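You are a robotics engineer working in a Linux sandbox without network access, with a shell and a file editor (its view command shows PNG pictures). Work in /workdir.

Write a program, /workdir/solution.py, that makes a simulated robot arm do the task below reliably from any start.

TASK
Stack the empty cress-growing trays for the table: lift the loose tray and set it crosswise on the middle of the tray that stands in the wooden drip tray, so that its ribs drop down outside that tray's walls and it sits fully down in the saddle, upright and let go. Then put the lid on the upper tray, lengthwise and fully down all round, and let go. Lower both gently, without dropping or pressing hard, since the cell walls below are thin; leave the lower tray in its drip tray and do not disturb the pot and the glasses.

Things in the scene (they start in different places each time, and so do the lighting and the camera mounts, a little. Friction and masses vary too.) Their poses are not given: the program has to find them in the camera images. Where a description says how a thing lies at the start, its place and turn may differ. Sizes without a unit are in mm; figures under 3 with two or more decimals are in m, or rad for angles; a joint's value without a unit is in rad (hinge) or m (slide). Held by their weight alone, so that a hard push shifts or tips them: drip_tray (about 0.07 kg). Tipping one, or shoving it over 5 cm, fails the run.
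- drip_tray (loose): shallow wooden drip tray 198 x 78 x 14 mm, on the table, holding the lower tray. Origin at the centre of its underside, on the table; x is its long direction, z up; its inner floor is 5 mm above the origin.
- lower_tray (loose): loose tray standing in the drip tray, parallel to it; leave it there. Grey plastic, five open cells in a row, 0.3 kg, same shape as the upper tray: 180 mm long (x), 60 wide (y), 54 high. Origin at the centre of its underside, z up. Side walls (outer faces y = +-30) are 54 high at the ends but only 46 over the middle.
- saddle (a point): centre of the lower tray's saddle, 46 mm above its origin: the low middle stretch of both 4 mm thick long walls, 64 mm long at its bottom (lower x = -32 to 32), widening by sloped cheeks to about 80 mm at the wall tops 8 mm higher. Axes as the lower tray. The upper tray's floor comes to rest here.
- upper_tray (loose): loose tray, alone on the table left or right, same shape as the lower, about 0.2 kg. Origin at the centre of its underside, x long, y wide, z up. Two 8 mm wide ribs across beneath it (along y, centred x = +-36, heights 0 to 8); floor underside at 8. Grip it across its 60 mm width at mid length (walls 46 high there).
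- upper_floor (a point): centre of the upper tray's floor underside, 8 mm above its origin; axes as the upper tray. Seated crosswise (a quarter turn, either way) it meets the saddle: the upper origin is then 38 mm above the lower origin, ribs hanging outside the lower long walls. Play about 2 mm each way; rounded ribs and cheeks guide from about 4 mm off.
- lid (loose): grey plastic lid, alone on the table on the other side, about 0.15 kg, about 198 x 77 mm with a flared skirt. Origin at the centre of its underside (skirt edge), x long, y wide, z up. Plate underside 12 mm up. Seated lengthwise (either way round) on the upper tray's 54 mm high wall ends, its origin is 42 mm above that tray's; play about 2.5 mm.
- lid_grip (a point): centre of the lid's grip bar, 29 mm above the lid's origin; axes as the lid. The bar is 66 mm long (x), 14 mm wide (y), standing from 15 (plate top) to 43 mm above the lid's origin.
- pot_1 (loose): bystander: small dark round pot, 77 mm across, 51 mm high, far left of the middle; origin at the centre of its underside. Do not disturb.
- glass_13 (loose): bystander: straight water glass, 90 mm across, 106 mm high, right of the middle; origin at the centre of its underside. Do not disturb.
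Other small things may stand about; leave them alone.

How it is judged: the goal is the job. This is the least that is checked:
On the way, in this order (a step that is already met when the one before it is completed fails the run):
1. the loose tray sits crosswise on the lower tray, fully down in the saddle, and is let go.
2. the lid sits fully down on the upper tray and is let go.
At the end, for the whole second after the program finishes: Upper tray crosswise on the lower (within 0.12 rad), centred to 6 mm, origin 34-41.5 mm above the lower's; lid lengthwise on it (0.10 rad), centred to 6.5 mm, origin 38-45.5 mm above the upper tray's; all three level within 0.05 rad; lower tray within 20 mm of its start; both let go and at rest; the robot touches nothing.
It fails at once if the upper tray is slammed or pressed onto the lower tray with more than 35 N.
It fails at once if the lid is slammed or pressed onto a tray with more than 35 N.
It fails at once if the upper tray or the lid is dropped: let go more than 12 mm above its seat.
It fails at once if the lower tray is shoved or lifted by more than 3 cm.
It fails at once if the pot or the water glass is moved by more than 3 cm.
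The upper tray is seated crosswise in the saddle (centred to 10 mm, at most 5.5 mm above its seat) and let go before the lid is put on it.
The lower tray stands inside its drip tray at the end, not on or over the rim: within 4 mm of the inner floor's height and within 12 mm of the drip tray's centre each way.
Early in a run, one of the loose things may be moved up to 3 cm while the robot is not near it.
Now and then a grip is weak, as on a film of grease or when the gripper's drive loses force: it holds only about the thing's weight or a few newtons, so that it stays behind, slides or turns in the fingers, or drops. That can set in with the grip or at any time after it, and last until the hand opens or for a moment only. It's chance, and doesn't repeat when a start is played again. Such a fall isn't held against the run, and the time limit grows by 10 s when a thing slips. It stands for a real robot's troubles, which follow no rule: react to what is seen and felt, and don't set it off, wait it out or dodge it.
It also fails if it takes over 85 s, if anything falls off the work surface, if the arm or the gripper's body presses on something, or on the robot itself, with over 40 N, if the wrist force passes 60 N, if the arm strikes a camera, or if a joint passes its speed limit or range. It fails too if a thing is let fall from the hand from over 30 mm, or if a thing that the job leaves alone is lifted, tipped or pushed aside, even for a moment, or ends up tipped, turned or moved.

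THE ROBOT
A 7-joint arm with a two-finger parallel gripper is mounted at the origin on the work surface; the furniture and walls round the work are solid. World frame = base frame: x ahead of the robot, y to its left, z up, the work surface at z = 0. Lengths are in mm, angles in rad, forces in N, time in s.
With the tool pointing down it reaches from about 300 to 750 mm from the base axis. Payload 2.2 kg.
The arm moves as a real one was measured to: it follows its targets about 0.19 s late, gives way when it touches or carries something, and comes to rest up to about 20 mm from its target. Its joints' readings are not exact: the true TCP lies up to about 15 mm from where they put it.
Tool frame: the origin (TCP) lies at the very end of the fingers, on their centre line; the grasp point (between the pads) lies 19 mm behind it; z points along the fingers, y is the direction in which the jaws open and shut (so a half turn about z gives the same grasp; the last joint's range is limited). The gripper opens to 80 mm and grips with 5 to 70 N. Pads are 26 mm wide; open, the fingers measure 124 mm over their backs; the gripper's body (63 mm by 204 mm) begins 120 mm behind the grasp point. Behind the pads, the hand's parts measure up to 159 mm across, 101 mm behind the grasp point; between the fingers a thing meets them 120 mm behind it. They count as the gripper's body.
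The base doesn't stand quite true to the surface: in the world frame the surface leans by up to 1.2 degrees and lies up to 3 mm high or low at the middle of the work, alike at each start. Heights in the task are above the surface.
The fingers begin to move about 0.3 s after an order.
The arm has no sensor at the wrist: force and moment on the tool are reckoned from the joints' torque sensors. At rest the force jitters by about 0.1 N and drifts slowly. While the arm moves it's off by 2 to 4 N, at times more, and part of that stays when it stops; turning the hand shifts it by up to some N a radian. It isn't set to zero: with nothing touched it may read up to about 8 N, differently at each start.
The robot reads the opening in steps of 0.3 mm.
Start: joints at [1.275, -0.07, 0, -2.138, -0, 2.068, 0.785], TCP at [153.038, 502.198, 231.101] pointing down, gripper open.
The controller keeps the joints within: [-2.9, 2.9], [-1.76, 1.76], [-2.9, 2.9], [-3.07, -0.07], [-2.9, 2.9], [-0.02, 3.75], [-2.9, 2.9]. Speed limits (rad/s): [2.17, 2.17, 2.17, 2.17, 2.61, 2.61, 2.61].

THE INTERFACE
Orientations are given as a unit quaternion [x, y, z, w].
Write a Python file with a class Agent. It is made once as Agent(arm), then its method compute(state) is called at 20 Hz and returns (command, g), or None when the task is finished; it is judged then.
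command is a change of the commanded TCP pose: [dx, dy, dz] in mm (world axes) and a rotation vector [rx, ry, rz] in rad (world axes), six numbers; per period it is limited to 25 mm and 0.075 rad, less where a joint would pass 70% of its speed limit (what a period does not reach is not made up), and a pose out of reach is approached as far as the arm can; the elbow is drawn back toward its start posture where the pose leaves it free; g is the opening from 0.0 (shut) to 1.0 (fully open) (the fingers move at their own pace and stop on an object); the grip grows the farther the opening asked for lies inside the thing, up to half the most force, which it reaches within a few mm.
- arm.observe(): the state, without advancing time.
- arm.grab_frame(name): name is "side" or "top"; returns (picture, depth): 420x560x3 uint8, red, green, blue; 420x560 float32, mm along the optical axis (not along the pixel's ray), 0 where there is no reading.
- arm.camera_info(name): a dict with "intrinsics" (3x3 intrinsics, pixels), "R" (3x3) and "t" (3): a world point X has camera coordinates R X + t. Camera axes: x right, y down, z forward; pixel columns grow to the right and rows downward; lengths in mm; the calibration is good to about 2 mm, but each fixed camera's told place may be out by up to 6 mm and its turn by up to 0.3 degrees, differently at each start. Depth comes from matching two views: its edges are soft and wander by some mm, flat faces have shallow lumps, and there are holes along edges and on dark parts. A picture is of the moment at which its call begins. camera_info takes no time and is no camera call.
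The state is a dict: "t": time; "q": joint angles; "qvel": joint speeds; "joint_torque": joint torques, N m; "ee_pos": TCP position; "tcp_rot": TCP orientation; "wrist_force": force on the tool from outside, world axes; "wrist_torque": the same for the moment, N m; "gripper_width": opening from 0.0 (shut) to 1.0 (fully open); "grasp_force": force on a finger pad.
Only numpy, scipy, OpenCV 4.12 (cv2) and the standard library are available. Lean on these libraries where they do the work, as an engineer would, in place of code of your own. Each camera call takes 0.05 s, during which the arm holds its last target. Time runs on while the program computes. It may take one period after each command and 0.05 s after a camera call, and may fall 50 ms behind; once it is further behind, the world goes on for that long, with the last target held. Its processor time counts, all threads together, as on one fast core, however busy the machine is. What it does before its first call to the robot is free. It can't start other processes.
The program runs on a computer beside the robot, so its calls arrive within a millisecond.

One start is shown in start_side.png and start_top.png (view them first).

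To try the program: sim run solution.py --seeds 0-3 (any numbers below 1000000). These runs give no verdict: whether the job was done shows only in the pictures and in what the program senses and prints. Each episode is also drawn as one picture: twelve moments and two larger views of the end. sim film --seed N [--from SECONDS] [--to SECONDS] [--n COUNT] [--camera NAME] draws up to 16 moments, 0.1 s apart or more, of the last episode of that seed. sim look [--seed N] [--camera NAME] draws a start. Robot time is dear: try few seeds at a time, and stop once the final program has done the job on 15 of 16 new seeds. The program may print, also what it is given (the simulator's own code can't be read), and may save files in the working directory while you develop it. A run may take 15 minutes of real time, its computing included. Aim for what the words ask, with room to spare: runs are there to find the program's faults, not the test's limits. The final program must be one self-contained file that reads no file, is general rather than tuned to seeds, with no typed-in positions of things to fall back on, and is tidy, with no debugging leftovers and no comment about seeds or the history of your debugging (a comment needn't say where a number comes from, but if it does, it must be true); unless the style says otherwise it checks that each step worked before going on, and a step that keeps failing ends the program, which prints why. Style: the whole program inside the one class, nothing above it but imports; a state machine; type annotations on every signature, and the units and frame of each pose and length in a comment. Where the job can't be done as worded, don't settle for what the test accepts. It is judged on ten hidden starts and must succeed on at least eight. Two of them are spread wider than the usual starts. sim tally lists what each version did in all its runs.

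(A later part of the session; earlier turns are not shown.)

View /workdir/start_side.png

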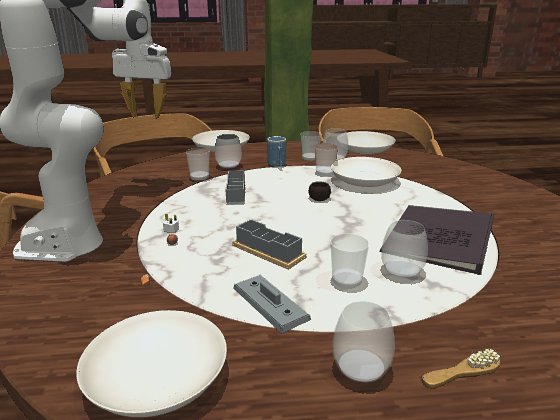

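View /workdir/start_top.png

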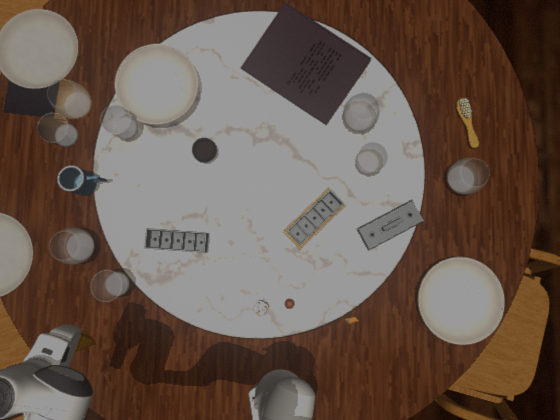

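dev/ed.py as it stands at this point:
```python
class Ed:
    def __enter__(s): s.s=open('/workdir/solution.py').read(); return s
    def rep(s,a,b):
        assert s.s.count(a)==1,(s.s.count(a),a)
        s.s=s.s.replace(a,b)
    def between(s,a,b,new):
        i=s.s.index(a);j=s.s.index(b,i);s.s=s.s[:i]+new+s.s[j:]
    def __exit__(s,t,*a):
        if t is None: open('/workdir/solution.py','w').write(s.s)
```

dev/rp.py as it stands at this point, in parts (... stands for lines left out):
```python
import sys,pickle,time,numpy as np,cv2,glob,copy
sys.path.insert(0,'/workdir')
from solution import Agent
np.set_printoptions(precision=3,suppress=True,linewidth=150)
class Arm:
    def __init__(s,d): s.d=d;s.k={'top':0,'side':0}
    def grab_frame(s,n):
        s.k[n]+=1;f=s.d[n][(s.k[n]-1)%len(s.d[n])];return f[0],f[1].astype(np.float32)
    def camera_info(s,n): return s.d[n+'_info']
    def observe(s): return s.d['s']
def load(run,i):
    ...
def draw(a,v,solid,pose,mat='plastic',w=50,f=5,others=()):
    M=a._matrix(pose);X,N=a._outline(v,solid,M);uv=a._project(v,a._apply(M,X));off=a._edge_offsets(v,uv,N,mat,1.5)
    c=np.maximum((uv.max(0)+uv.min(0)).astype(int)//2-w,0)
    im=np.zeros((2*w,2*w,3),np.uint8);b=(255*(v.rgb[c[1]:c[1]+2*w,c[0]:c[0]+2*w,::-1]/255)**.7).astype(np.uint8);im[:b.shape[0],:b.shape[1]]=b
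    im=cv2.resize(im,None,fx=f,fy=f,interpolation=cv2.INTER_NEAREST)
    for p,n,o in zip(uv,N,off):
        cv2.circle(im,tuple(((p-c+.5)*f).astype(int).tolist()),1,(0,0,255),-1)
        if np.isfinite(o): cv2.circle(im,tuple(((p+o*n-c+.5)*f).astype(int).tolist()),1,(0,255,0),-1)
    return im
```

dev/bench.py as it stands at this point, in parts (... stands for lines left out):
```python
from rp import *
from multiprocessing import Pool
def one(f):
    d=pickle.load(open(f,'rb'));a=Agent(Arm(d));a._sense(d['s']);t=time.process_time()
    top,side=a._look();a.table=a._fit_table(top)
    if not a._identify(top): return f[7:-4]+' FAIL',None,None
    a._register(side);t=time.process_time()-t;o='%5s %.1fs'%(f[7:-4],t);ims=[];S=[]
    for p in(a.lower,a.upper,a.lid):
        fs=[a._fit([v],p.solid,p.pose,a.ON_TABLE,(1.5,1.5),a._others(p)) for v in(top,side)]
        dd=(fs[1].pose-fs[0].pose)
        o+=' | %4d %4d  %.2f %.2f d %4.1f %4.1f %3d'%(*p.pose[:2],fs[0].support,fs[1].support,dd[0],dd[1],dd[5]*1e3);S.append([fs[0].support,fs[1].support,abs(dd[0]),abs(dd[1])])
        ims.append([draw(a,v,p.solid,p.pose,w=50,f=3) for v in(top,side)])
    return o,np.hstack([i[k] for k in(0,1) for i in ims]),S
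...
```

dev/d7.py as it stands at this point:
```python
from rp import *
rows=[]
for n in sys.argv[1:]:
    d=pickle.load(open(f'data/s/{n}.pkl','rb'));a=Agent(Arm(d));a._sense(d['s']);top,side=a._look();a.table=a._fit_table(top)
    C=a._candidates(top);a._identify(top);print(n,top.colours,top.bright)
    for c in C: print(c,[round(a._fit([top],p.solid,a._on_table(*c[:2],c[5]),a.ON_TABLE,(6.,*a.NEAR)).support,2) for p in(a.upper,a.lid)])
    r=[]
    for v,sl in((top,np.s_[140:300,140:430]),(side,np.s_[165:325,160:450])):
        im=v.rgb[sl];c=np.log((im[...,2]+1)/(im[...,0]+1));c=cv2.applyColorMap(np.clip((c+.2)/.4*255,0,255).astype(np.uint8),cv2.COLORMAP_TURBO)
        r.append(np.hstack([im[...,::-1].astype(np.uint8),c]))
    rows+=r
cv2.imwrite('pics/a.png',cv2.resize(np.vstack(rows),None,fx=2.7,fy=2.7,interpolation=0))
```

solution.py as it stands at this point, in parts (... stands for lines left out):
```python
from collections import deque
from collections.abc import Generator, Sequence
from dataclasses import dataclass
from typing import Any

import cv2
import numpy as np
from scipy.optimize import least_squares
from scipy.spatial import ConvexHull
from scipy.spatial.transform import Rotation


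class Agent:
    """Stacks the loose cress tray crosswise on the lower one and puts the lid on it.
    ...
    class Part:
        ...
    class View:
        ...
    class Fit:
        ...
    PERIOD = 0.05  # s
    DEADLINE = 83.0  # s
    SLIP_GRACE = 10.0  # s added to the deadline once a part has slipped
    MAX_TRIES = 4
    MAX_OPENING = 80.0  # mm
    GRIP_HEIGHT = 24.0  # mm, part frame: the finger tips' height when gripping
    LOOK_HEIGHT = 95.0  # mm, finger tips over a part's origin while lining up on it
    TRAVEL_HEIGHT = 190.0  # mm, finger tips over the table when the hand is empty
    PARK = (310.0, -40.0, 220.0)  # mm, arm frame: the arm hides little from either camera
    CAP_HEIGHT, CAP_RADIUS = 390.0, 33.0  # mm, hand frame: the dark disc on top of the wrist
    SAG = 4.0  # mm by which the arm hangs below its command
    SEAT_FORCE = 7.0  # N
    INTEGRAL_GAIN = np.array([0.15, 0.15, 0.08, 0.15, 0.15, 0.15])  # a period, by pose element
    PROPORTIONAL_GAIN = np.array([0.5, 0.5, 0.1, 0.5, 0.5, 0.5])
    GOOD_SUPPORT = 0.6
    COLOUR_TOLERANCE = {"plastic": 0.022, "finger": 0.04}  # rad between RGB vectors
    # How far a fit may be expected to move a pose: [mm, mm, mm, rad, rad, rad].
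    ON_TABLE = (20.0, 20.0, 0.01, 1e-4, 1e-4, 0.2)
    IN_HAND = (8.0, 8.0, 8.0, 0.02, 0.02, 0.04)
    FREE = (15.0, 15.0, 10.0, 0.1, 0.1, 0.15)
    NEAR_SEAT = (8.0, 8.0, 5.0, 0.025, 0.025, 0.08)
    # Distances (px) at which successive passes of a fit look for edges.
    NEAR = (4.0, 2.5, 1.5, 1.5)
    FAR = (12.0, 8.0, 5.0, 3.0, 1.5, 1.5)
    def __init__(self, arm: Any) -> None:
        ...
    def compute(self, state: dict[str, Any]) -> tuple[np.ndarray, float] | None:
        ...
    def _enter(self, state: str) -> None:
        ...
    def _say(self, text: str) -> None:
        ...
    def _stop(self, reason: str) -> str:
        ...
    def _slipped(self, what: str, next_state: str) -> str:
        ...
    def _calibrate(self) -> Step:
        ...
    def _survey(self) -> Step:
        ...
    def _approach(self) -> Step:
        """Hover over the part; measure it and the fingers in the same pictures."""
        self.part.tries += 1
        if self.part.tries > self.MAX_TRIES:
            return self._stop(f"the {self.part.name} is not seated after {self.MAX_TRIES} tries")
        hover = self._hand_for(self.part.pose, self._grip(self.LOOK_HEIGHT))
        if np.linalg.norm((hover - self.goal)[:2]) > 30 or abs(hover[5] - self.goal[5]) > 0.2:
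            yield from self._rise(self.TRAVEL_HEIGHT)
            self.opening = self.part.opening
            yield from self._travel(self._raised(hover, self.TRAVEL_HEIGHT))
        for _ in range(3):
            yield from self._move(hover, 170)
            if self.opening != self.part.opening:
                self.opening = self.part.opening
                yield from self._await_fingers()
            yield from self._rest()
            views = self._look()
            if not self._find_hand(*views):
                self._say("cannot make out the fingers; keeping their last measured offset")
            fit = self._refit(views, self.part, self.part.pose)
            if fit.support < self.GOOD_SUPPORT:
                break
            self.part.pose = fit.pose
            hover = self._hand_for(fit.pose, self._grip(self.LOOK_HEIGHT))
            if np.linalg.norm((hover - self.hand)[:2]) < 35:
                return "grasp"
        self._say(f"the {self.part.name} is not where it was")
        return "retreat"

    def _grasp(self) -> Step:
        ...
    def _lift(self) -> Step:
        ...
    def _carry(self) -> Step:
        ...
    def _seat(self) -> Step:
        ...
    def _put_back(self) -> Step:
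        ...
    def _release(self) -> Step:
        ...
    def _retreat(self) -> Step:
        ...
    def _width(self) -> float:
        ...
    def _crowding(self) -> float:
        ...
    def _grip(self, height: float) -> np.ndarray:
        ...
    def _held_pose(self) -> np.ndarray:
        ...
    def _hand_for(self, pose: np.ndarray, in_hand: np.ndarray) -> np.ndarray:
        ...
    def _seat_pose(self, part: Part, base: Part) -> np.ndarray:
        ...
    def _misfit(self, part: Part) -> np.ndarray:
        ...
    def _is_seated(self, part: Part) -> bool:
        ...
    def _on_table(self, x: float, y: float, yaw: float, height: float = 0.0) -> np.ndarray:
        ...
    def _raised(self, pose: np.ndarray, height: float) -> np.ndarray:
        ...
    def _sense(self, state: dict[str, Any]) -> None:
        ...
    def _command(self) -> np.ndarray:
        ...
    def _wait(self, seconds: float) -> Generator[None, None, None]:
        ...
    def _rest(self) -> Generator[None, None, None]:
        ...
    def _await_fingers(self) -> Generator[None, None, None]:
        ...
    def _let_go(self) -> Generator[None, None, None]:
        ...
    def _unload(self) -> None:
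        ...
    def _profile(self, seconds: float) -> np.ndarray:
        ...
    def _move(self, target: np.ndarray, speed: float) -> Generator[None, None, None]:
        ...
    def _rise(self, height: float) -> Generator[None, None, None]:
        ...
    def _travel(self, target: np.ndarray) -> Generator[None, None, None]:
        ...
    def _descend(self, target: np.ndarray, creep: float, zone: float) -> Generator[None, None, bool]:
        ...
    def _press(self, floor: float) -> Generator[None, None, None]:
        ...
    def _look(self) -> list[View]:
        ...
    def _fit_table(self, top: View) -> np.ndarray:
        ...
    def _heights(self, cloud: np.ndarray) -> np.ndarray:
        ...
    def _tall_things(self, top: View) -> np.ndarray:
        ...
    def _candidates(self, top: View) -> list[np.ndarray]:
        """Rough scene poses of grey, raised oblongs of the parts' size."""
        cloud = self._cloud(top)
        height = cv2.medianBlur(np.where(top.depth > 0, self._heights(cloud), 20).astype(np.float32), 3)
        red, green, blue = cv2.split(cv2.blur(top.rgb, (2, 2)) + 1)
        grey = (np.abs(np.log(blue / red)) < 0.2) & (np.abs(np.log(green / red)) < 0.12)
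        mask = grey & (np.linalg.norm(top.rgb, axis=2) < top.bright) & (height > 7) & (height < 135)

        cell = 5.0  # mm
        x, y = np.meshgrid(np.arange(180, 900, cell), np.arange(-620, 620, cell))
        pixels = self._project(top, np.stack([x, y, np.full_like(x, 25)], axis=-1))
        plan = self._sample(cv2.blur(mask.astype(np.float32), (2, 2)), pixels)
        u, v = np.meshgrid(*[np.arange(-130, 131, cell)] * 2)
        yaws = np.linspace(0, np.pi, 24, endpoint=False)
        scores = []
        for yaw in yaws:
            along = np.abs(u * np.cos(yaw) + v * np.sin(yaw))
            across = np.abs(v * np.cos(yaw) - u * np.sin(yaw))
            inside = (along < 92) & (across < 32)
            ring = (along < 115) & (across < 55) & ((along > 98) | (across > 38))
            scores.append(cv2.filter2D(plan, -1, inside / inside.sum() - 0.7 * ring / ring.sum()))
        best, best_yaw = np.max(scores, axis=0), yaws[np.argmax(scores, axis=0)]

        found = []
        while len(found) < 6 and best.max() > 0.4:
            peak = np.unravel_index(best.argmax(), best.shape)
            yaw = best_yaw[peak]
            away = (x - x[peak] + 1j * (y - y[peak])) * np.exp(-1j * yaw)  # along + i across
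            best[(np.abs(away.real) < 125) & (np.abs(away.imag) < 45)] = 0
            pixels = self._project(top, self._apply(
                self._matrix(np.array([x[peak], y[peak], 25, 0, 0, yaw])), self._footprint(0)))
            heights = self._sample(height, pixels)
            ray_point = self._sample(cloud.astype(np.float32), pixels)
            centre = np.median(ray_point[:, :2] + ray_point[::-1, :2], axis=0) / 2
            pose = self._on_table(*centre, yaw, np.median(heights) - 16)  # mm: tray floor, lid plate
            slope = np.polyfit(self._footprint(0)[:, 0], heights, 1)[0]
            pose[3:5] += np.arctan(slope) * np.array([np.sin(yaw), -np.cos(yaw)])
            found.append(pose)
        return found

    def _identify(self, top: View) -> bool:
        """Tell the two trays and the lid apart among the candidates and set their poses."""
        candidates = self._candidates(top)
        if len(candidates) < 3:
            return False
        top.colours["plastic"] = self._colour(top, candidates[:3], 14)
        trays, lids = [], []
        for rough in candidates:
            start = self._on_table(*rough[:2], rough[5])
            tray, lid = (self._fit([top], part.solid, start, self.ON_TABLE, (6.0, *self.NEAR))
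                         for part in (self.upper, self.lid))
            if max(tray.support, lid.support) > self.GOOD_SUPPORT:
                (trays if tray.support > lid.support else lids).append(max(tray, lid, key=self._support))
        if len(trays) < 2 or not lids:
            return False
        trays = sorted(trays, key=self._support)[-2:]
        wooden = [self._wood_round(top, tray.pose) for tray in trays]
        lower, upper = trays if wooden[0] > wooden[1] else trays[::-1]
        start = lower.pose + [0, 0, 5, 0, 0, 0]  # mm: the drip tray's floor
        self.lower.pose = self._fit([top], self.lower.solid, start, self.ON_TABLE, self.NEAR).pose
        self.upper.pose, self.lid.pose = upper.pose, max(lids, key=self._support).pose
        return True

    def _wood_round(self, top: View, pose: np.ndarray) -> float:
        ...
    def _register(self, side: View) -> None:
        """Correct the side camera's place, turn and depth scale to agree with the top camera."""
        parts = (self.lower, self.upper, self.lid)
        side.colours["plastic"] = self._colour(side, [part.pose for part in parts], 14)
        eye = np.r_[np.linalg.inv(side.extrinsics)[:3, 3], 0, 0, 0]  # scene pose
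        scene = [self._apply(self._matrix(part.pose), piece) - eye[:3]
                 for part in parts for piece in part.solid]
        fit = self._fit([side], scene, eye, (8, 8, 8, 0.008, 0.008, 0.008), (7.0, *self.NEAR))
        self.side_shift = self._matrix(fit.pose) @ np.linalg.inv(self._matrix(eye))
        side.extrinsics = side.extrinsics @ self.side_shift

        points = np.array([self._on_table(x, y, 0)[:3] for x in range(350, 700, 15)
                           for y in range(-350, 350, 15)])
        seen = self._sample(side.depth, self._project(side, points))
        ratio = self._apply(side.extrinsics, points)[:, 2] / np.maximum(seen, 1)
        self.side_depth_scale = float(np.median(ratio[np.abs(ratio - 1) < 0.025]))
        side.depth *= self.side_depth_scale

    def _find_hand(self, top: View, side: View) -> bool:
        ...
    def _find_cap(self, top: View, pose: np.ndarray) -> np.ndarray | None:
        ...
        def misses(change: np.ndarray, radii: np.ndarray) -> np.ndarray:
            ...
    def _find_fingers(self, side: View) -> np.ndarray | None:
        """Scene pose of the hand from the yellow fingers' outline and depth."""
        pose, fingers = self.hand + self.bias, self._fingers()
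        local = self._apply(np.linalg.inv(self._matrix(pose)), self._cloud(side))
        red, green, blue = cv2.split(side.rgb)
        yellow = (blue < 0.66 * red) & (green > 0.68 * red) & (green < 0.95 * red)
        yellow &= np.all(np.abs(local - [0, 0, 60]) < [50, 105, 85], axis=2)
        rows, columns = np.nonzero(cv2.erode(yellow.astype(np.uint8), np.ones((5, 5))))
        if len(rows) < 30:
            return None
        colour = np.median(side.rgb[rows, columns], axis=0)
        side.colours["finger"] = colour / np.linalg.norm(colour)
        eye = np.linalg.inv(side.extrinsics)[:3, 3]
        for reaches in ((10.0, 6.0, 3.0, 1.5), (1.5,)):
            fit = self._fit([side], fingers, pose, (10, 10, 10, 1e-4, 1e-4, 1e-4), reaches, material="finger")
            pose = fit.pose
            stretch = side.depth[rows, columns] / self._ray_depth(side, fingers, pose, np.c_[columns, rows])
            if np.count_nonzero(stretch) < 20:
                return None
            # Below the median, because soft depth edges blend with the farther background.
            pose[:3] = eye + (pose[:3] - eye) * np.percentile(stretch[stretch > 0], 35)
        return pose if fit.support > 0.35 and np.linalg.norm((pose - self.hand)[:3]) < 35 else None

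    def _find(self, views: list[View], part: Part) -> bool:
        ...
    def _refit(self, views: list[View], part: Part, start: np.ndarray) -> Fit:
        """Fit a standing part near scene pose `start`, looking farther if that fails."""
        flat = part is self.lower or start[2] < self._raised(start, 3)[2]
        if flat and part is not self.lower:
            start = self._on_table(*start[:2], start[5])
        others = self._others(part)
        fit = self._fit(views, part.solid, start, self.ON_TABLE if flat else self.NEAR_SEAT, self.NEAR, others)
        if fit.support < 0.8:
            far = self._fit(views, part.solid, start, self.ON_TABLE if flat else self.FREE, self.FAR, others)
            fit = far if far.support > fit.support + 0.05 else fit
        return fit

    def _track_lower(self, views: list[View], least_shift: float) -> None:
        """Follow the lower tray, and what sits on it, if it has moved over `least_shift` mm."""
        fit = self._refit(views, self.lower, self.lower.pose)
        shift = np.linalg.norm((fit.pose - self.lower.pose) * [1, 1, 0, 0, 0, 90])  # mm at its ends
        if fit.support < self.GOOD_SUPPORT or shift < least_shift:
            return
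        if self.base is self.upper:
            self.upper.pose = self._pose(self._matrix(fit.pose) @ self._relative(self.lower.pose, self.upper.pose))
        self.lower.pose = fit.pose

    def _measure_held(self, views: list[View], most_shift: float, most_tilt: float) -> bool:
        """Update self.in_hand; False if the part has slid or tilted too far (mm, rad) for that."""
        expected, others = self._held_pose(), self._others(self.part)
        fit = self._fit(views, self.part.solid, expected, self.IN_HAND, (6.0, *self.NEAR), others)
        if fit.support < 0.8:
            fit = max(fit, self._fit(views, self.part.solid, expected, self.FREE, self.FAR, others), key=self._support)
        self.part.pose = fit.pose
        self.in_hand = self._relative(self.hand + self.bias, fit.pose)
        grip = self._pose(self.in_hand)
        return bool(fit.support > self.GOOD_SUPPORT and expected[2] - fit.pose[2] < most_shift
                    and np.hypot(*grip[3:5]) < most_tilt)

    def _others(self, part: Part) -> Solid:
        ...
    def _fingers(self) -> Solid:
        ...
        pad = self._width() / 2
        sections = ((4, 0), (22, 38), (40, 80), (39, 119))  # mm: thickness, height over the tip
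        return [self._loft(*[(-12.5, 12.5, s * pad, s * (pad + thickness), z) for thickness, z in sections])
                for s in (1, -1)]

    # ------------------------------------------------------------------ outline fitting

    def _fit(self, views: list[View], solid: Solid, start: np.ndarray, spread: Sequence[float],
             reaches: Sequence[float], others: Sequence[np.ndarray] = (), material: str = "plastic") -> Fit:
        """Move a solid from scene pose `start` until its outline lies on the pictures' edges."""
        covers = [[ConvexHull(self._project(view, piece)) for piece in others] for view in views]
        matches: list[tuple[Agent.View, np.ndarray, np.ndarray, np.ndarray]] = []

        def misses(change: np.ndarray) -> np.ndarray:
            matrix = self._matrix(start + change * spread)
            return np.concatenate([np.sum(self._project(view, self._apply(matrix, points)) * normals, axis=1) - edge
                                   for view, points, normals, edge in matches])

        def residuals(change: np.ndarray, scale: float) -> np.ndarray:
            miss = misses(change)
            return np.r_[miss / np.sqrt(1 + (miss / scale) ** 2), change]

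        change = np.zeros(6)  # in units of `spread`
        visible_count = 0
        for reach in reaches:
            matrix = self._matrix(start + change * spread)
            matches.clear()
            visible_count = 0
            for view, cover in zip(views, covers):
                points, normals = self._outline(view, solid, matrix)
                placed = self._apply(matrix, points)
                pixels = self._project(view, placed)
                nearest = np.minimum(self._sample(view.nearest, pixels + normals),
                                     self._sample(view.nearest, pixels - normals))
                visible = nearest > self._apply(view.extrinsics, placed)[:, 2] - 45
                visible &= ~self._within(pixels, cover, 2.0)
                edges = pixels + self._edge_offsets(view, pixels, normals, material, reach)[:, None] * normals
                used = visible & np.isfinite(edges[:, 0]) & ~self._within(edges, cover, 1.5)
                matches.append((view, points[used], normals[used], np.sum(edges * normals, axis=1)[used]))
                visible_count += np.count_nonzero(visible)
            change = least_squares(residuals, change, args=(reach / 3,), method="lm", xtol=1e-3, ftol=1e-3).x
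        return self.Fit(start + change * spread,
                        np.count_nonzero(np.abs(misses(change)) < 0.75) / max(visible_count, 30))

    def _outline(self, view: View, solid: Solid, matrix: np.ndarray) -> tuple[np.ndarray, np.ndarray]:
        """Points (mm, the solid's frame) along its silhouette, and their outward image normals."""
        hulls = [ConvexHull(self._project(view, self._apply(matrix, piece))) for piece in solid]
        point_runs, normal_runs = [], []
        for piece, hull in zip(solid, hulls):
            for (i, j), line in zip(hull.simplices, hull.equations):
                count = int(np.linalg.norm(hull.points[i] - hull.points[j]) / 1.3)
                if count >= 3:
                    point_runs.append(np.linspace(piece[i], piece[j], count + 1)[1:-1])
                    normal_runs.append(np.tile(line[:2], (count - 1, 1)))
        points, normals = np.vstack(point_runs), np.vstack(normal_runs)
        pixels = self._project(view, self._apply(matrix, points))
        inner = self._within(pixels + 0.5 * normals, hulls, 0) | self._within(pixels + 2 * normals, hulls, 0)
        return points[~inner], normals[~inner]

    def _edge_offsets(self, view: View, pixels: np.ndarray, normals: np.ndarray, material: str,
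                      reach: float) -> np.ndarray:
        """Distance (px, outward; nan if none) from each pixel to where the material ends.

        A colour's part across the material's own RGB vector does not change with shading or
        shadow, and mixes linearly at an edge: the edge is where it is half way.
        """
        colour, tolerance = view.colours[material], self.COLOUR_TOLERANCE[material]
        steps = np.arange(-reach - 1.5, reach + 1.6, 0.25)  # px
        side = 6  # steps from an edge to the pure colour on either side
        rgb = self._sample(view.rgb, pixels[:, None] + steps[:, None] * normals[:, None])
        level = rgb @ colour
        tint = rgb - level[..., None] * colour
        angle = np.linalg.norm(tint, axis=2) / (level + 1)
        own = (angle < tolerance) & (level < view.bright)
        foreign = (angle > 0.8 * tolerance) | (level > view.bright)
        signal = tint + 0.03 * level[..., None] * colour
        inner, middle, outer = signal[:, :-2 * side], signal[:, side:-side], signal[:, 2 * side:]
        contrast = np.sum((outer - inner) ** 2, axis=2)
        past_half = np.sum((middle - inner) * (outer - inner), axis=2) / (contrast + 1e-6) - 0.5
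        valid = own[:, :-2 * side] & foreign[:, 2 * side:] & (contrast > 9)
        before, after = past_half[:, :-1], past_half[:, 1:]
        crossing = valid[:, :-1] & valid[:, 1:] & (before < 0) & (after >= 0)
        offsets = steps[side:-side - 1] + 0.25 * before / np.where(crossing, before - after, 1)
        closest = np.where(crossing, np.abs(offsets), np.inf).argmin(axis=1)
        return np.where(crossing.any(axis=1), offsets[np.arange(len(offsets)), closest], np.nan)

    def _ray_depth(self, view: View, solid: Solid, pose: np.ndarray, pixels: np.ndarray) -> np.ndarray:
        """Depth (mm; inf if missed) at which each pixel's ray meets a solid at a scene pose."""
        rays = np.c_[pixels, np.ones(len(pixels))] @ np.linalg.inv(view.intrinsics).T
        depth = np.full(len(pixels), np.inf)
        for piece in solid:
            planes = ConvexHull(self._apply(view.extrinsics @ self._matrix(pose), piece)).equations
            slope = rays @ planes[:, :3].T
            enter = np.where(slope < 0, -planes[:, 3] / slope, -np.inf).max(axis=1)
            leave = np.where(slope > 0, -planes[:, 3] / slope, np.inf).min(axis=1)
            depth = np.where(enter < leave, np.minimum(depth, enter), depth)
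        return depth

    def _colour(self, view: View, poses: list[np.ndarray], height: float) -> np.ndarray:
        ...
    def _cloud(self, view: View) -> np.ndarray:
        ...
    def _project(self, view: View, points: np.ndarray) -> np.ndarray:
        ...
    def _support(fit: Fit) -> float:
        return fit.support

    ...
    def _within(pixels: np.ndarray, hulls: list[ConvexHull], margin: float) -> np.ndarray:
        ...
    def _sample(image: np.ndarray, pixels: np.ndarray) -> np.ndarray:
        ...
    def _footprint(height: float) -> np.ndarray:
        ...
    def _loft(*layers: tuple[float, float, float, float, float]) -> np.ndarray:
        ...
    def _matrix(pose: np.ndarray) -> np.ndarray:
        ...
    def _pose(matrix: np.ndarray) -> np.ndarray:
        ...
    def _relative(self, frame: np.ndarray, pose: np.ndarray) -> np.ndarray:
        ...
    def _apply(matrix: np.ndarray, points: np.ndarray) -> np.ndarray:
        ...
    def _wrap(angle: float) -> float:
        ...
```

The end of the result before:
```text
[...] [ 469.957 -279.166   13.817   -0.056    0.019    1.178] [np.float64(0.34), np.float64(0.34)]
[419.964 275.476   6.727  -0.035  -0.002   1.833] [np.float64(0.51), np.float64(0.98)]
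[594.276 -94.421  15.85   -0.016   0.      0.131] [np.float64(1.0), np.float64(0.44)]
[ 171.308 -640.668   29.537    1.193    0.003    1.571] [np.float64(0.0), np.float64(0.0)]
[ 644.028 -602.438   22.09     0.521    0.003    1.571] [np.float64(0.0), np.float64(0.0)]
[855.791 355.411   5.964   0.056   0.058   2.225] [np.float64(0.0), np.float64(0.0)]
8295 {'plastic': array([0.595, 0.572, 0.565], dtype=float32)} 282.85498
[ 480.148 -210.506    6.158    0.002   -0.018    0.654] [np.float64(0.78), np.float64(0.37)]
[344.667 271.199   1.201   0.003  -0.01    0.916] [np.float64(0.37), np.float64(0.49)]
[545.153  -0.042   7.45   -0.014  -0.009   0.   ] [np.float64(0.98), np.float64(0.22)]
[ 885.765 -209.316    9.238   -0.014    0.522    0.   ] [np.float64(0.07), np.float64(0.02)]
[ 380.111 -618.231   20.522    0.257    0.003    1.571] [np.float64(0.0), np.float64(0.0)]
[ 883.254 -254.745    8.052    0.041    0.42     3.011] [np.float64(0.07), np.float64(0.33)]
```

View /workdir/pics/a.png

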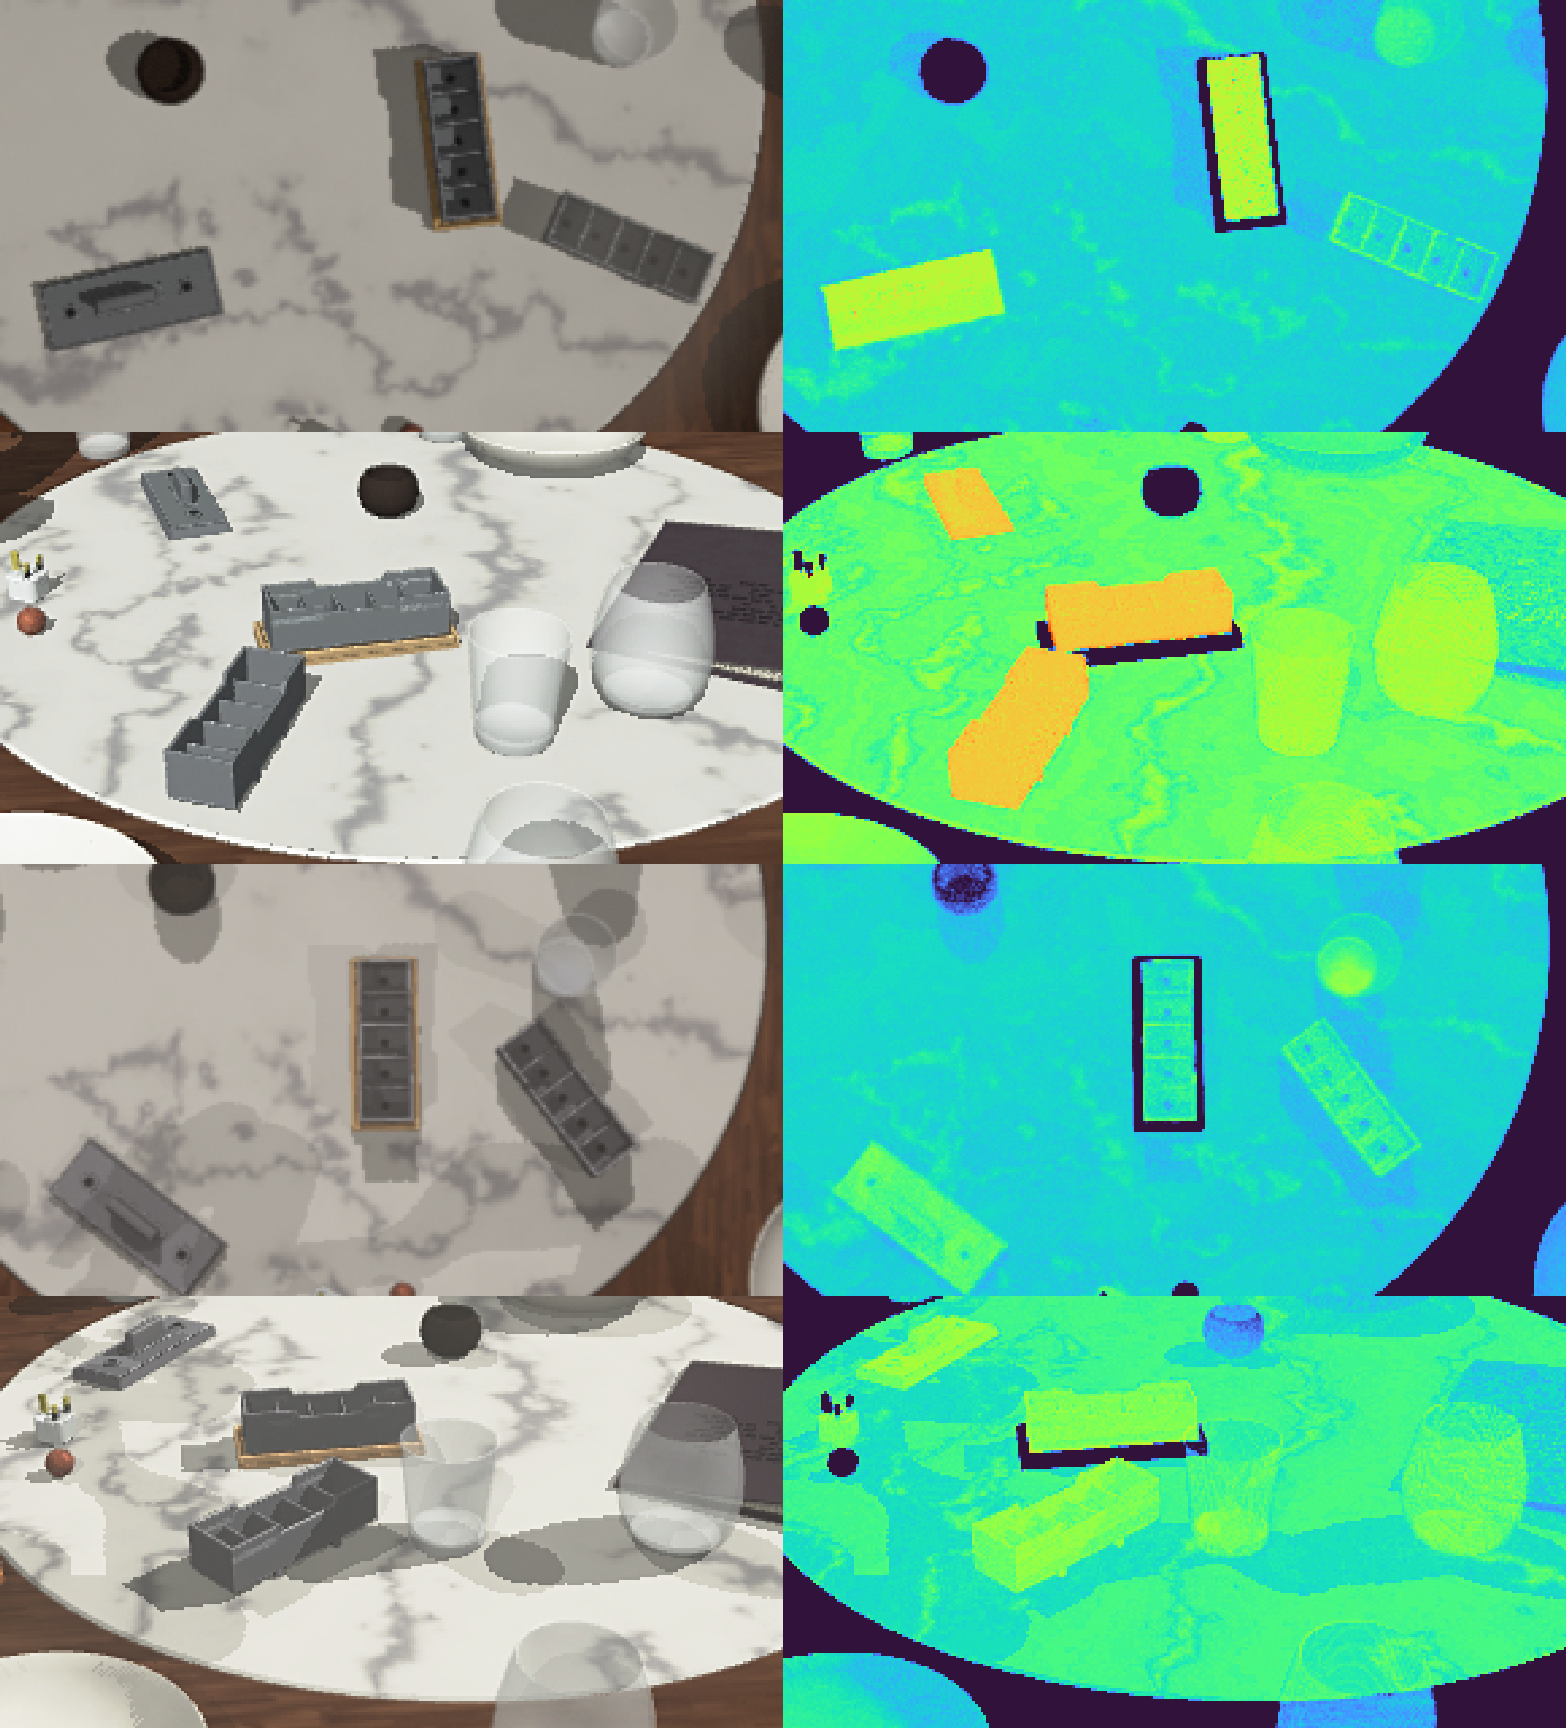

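```bash
cd /workdir/dev; python3 - <<'E'
from ed import Ed
with Ed() as e:
    e.between("    COLOUR_TOLERANCE","    def __init__",'''    # What a fit may do to a pose: its likely change, then how far to search; mm and rad.
    ON_TABLE = np.array([[20, 20, 0.01, 1e-4, 1e-4, 0.2], [36, 36, 0, 0, 0, 0.12]])
    ON_STACK = np.array([[8, 8, 4, 0.02, 0.02, 0.08], [12, 12, 0, 0, 0, 0.09]])
    ASKEW = np.array([[15, 15, 10, 0.15, 0.15, 0.15], [15, 15, 24, 0, 0, 0]])
    IN_HAND = np.array([[8, 8, 8, 0.02, 0.02, 0.04], [18, 18, 24, 0, 0, 0]])
    SHIFT_ONLY = np.array([[10, 10, 10, 1e-4, 1e-4, 1e-4], [24, 0, 24, 0, 0, 0]])
    CAMERA = np.array([[8, 8, 8, 0.008, 0.008, 0.008], [24, 0, 24, 0, 0, 0]])

''')
    e.rep("mask = grey & (np.linalg.norm(top.rgb, axis=2) < top.bright) & (height > 7)","mask = grey & (height > 7)")
    e.rep("while len(found) < 6 and best.max() > 0.4","while len(found) < 6 and best.max() > 0.45")
    e.rep("self._fit([top], part.solid, start, self.ON_TABLE, (6.0, *self.NEAR))\n                         for part","self._fit([top], part.solid, start, self.ON_TABLE) for part")
    e.rep("start, self.ON_TABLE, self.NEAR).pose","start, self.ON_TABLE).pose")
    e.rep("(8, 8, 8, 0.008, 0.008, 0.008), (7.0, *self.NEAR))","self.CAMERA)")
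    e.rep("""        for reaches in ((10.0, 6.0, 3.0, 1.5), (1.5,)):
            fit = self._fit([side], fingers, pose, (10, 10, 10, 1e-4, 1e-4, 1e-4), reaches, material="finger")""","""        for _ in range(2):
            fit = self._fit([side], fingers, pose, self.SHIFT_ONLY, material="finger")""")
    e.between("        fit = self._fit(views, part.solid, start, self.ON_TABLE if flat","        return fit\n","""        fit = self._fit(views, part.solid, start, self.ON_TABLE if flat else self.ON_STACK, others)
        if not flat and fit.support < 0.8:
            fit = self._fit_askew(views, part, start, fit)
""")
    e.rep('''"""Fit a standing part near scene pose `start`, looking farther if that fails."""''','''"""Fit a standing part near scene pose `start`."""''')
    e.between("        expected, others = self._held_pose()","        self.part.pose = fit.pose","""        expected = self._held_pose()
        fit = self._fit(views, self.part.solid, expected, self.IN_HAND, self._others(self.part))
        if fit.support < 0.8:
            fit = self._fit_askew(views, self.part, expected, fit)
""")
    e.rep("    def _track_lower(",'''    def _fit_askew(self, views: list[View], part: Part, start: np.ndarray, level: Fit) -> Fit:
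        """Try the part pitched about scene pose `start`; keep `level` unless that is clearly better."""
        others = self._others(part)
        starts = [self._pose(self._matrix(start) @ self._matrix(np.array([0, 0, 0, 0, pitch, 0])))
                  for pitch in (0, -0.15, 0.15, -0.33, 0.33)]
        best = max((self._fit(views, part.solid, pose, self.ASKEW, others) for pose in starts), key=self._support)
        return best if best.support > level.support + 0.08 else level

    def _track_lower(''')
    e.between("    def _fit(self","    def _outline(",'''    def _fit(self, views: list[View], solid: Solid, start: np.ndarray, freedom: np.ndarray,
             others: Sequence[np.ndarray] = (), material: str = "plastic") -> Fit:
        """Move a solid from scene pose `start` until its outline lies on the pictures' edges."""
        spread, search = freedom
        covers = [[ConvexHull(self._project(view, piece)) for piece in others] for view in views]

        def linearise(pose: np.ndarray, reach: float) -> list[np.ndarray]:
            found = [self._edges(view, solid, pose, reach, cover, material) for view, cover in zip(views, covers)]
            return [np.concatenate(arrays) for arrays in zip(*found)]

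        def residuals(change: np.ndarray, scale: float) -> np.ndarray:
            miss = motion @ (change * spread) - offset
            return np.r_[weight * miss / np.sqrt(1 + (miss / scale) ** 2), (pose - start) / spread + change]

        # Coarse: the best of a grid of moves, so that a shadow's edge cannot capture the fit.
        reach = 16.0  # px
        motion, offsets, quality = linearise(start, reach)
        if not len(motion):
            return self.Fit(start.copy(), 0.0)
        axes = [np.arange(-half, half + 1e-6, step) for half, step in zip(search, [3] * 3 + [0.03] * 3)]
        moves = np.stack(np.meshgrid(*axes), axis=-1).reshape(-1, 6)
        evidence = np.pad(grey_dilation(quality, structure=-(np.arange(-6, 7)[None] / 6) ** 2), ((0, 0), (1, 1)))
        columns = np.clip(np.rint((moves @ motion.T + reach) / self.EDGE_STEP + 0.5), 0, evidence.shape[1] - 1)
        score = evidence[np.arange(len(motion)), columns.astype(int)].sum(axis=1)
        pose = start + moves[np.argmax(score - np.sum((moves / spread) ** 2, axis=1))]

        # Fine: least squares on the best edge near each point of the outline.
        support = 0.0
        for reach in (3.0, 2.0, 1.5):
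            motion, offsets, quality = linearise(pose, reach)
            chosen = np.arange(len(motion)), np.argmax(quality * np.exp(-(offsets / reach) ** 2), axis=1)
            offset, weight = offsets[chosen], np.sqrt(quality[chosen])
            change = least_squares(residuals, np.zeros(6), args=(reach / 3,), method="lm", xtol=1e-3).x * spread
            pose = pose + change
            support = np.count_nonzero((np.abs(motion @ change - offset) < 0.75) & (weight > 0.4))
        return self.Fit(pose, support / max(len(motion), 30))

    def _edges(self, view: View, solid: Solid, pose: np.ndarray, reach: float, cover: list[ConvexHull],
               material: str) -> tuple[np.ndarray, np.ndarray, np.ndarray]:
        """For each visible point of a solid's outline at a scene pose: how it moves outward with
        the pose (px per mm or rad), and the offsets (px) and quality of the edges across it."""
        points, normals = self._outline(view, solid, self._matrix(pose))
        placed = self._apply(self._matrix(pose), points)
        pixels = self._project(view, placed)
        motion = np.column_stack([
            np.sum((self._project(view, self._apply(self._matrix(pose + nudge), points)) - pixels) * normals, axis=1)
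            for nudge in 1e-3 * np.eye(6)]) / 1e-3
        nearest = np.minimum(self._sample(view.nearest, pixels + normals), self._sample(view.nearest, pixels - normals))
        visible = (nearest > self._apply(view.extrinsics, placed)[:, 2] - 45) & ~self._within(pixels, cover, 2.0)
        offsets, quality = self._edge_profiles(view, pixels, normals, view.colours[material], reach)
        rows, columns = np.nonzero(quality)
        covered = self._within(pixels[rows] + offsets[rows, columns, None] * normals[rows], cover, 1.5)
        quality[rows[covered], columns[covered]] = 0
        return motion[visible], offsets[visible], quality[visible]

''')
    e.between("    def _edge_offsets(","    def _ray_depth(",'''    def _edge_profiles(self, view: View, pixels: np.ndarray, normals: np.ndarray, colour: np.ndarray,
                       reach: float) -> tuple[np.ndarray, np.ndarray]:
        """Places (px, outward) where a material may end, and their quality from 0 to 1.

        The surest sign is a change of tint, which shading and shadows hardly alter. Where glare
        or over-exposure washes it out, a step up in brightness counts too, but for less.
        """
        side = round(1.5 / self.EDGE_STEP)  # steps from an edge to the pure colour on either side
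        steps = np.arange(-reach - 1.5, reach + 1.6, self.EDGE_STEP)  # px
        rgb = self._sample(view.rgb, pixels[:, None] + steps[:, None] * normals[:, None])
        level = rgb @ colour + 1
        tint = rgb - (level - 1)[..., None] * colour
        angle = np.linalg.norm(tint, axis=2) / level  # rad
        warmth = (tint[..., 0] - tint[..., 2]) / np.sqrt(2) / level  # rad
        inner, middle, outer = np.s_[:, :-2 * side], np.s_[:, side:-side], np.s_[:, 2 * side:]

        warmer = warmth[outer] - warmth[inner]
        by_tint = np.clip((np.maximum(warmer, angle[outer] - angle[inner]) - 0.008) / 0.017, 0, 1)
        by_level = np.clip((np.log(level[outer] / level[inner]) - 0.03) / 0.12, 0, 1)
        by_level *= np.clip(1.3 + warmer / 0.025, 0.2, 1) * np.where(level[outer] > view.bright, 0.7, 0.4)
        quality = np.minimum(0.85 * by_tint + by_level, 1) * (angle[inner] < 0.055)
        quality *= np.where(level[inner] > view.bright, 0.4, 1)

        # Colours mix linearly across an edge: it lies where the mix is half way.
        share = (0.03 + 0.25 * (1 - by_tint)) ** 2
        rise, tint_rise = level[outer] - level[inner], tint[outer] - tint[inner]
        past_half = (np.sum((tint[middle] - tint[inner]) * tint_rise, axis=2) + share * (level[middle] - level[inner]) * rise
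                     ) / (np.sum(tint_rise ** 2, axis=2) + share * rise ** 2 + 1e-6) - 0.5
        before, after = past_half[:, :-1], past_half[:, 1:]
        crossing = (before < 0) & (after >= 0)
        offsets = steps[side:-side - 1] + self.EDGE_STEP * np.where(crossing, before / (before - after - 1e-9), 0)
        return offsets, np.where(crossing, np.minimum(quality[:, :-1], quality[:, 1:]), 0)

''')
    e.rep("from scipy.optimize","from scipy.ndimage import grey_dilation\nfrom scipy.optimize")
    e.rep("    GOOD_SUPPORT = 0.6\n","    GOOD_SUPPORT = 0.6\n    EDGE_STEP = 0.25  # px between samples across an outline\n")
E
cd ..; python3 - <<'E'
s=open('dev/rp.py').read()
s=s.replace("off=a._edge_offsets(v,uv,N,mat,1.5)","o,q=a._edge_profiles(v,uv,N,v.colours[mat],1.5);k=np.arange(len(o)),(q*np.exp(-(o/1.5)**2)).argmax(1);off=np.where(q[k]>.16,o[k],np.nan)")
open('dev/rp.py','w').write(s)
s=open('dev/bench.py').read().replace("a.ON_TABLE,(1.5,1.5),","a.ON_TABLE*[[1],[0]],")
open('dev/bench.py','w').write(s)
s=open('dev/d7.py').read().replace(",(6.,*a.NEAR)","")
open('dev/d7.py','w').write(s)
E
OMP_NUM_THREADS=1 python3 dev/bench.py
```

View /workdir/pics/a.png

```text
 1400 1.6s |  568   91  1.00 0.98 d  0.7  0.2   0 |  397 -233  0.85 1.00 d -0.2  0.1  -7 |  465  348  1.00 1.00 d -1.0 -0.0   1
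 1651 1.5s |  591  -56  0.99 0.98 d  0.2 -0.4  -2 |  443  385  1.00 0.95 d -0.2  0.6   2 |  487 -370  0.99 0.99 d  0.1  0.2   2
 1895 1.4s |  625  -34  0.93 0.98 d  1.3  0.2  -6 |  500  192  0.75 0.99 d -0.6  0.5  13 |  444 -251  1.00 0.97 d -0.9 -0.6   0
 2036 2.0s |  545  109  0.83 0.97 d  0.5  0.1   9 |  454 -265  0.85 0.78 d  0.0 -0.2   3 |  332  367  0.95 0.99 d -1.6  0.0  -3
 2220 1.4s |  466   86  1.00 0.97 d -0.1  0.4  -6 |  476  236  0.99 1.00 d -0.6  0.3   0 |  559 -203  1.00 0.99 d  0.1  0.0  -3
 2931 1.3s |  463 -105  1.00 0.98 d  0.1 -0.8  -1 |  461 -374  1.00 0.88 d -0.1  0.5  -2 |  442  239  0.99 1.00 d -1.2  1.2   4
 3004 2.0s |  676  -61  0.99 0.95 d  0.6 -0.3   0 |  542 -272  0.98 0.99 d -0.1 -0.0   0 |  428  312  1.00 1.00 d -3.2  4.5  -2
 3245 1.6s |  421   40  1.00 0.98 d  0.1 -0.6  -2 |  416  285  1.00 1.00 d -0.4  1.4   0 |  374 -207  1.00 0.87 d  0.3  0.2   1
 3347 1.7s |  498   17  1.00 0.97 d  0.5 -0.1  -3 |  511  361  0.92 0.97 d -0.2  1.3   7 |  470 -212  1.00 0.99 d -0.1  0.0   0
 3359 2.3s |  509   65  1.00 0.98 d -0.1 -0.4  -1 |  561  357  1.00 0.97 d  0.1  1.4 -14 |  542 -161  1.00 0.98 d -0.0  0.0   0
  350 1.8s |  650  -34  0.95 0.97 d  0.1 -0.3  -1 |  502  281  0.96 0.85 d  0.3  2.0  -7 |  369 -320  0.98 0.97 d -0.1  0.0   6
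3807 FAIL
 3921 1.6s |  637    1  0.96 0.99 d  1.2 -0.9  -7 |  556  363  0.86 0.99 d -0.6  1.0 -18 |  449 -204  0.98 0.88 d -0.2  0.0   3
 3985 2.1s |  564 -158  0.91 0.95 d -0.2 -0.5  -1 |  569  358  0.76 0.92 d  0.4 10.3   8 |  468 -322  0.93 0.93 d -0.1  0.1   6
 4156 2.1s |  519   31  1.00 0.93 d  0.4 -0.1  -5 |  374 -277  0.69 0.85 d -0.2  0.2  -5 |  438  320  0.89 0.67 d  0.3  1.4 -12
 4393 2.0s |  598   47  0.91 0.94 d -0.4 -0.5   0 |  316 -291  0.88 0.92 d  0.2  0.0   0 |  451  350  0.71 0.97 d -0.3  0.6  -5
 4494 2.0s |  518  -59  1.00 0.97 d  0.1 -0.6   0 |  590 -374  0.89 0.97 d  1.0  0.1 -16 |  519  316  0.98 1.00 d -0.7  1.3  -6
 4650 1.3s |  559 -106  0.96 0.97 d  0.1 -0.6   2 |  353  238  0.91 0.83 d -0.2  1.8  -7 |  554 -321  1.00 0.97 d -0.1  0.2   1
 5352 1.6s |  443   26  1.00 0.96 d  0.0 -0.3   1 |  481 -219  0.86 0.94 d -0.1 -0.1  -6 |  480  236  0.90 0.97 d -0.1  0.4  -3
 5441 1.9s |  694   -7  1.00 0.99 d  0.5 -0.4   0 |  500  237  0.99 0.80 d -0.8  0.6   1 |  444 -228  1.00 0.96 d -0.0  0.1   3
  560 1.9s |  639   22  0.96 0.98 d  0.1  0.4  -1 |  405  256  0.83 0.90 d -0.2  1.3  -6 |  404 -247  1.00 0.99 d -0.1 -0.2   0
  590 2.2s |  600   59  1.00 0.98 d  0.5 -0.2   5 |  431  198  0.91 1.00 d -0.1  1.5   0 |  537 -188  0.69 0.99 d -0.2  0.0   4
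 6203 1.8s |  532  -29  1.00 0.97 d  0.5 -0.9   4 |  458  226  0.94 0.89 d -0.7  2.6   5 |  535 -263  1.00 0.98 d  0.0  0.4  -8
 6436 1.5s |  701    0  0.91 0.99 d  0.2 -0.1  -2 |  436  296  0.80 0.91 d -1.6  0.5  15 |  556 -243  0.92 1.00 d  0.1 -0.1   0
  649 2.0s |  512 -123  1.00 0.96 d  0.4 -0.7  -2 |  540  203  0.97 0.92 d  0.2  5.6   3 |  627 -282  1.00 0.99 d -0.3  0.1   2
 6671 1.7s |  620   59  1.00 0.96 d  0.2 -0.2  -4 |  444 -222  1.00 0.97 d -0.0  0.1   7 |  562  368  1.00 0.87 d  1.5  0.7 -24
 7523 1.5s |  593  -88  0.99 0.96 d  0.0 -0.0   1 |  469 -272  0.97 0.95 d -0.1 -0.2   2 |  423  283  0.98 1.00 d -0.5  1.9   5
 7861 2.0s |  472  -18  1.00 0.98 d -0.5 -0.3   0 |  528  264  0.89 0.98 d  1.3  3.3   3 |  359 -288  0.85 0.98 d  0.1  0.1   0
 7970 2.0s |  492   14  1.00 0.97 d  0.8 -1.6   0 |  582  407  0.91 0.91 d  0.2  1.5   6 |  494 -204  1.00 0.99 d -0.3  0.1  -1
 8148 1.7s |  445   11  1.00 0.96 d -0.8 -0.5  -1 |  429  309  0.71 0.76 d  0.5  0.8  10 |  514 -318  0.97 0.98 d  0.3  0.2   0
 8295 2.1s |  543    0  1.00 0.98 d -0.0 -0.3  -6 |  484 -202  0.78 0.90 d  0.2  0.1  10 |  342  274  0.92 0.95 d -0.5 -0.0   0
 8608 1.7s |  611  -62  0.97 0.98 d  0.2 -0.3  -2 |  527  372  0.94 0.88 d -0.1  3.0  18 |  461 -297  1.00 0.98 d -0.0  0.1   0
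 9407 1.9s |  541  -43  1.00 0.97 d -0.0 -0.2  -3 |  495  326  0.98 0.93 d  0.0  0.6   8 |  542 -368  0.98 0.97 d  0.1  0.0  -1
mean [0.945 0.951 0.391 0.749] min [0.688 0.667 0.013 0.006] max [ 1.     1.     3.166 10.254]
[' 4156', '  590', ' 8148', ' 4393', ' 1895']
```

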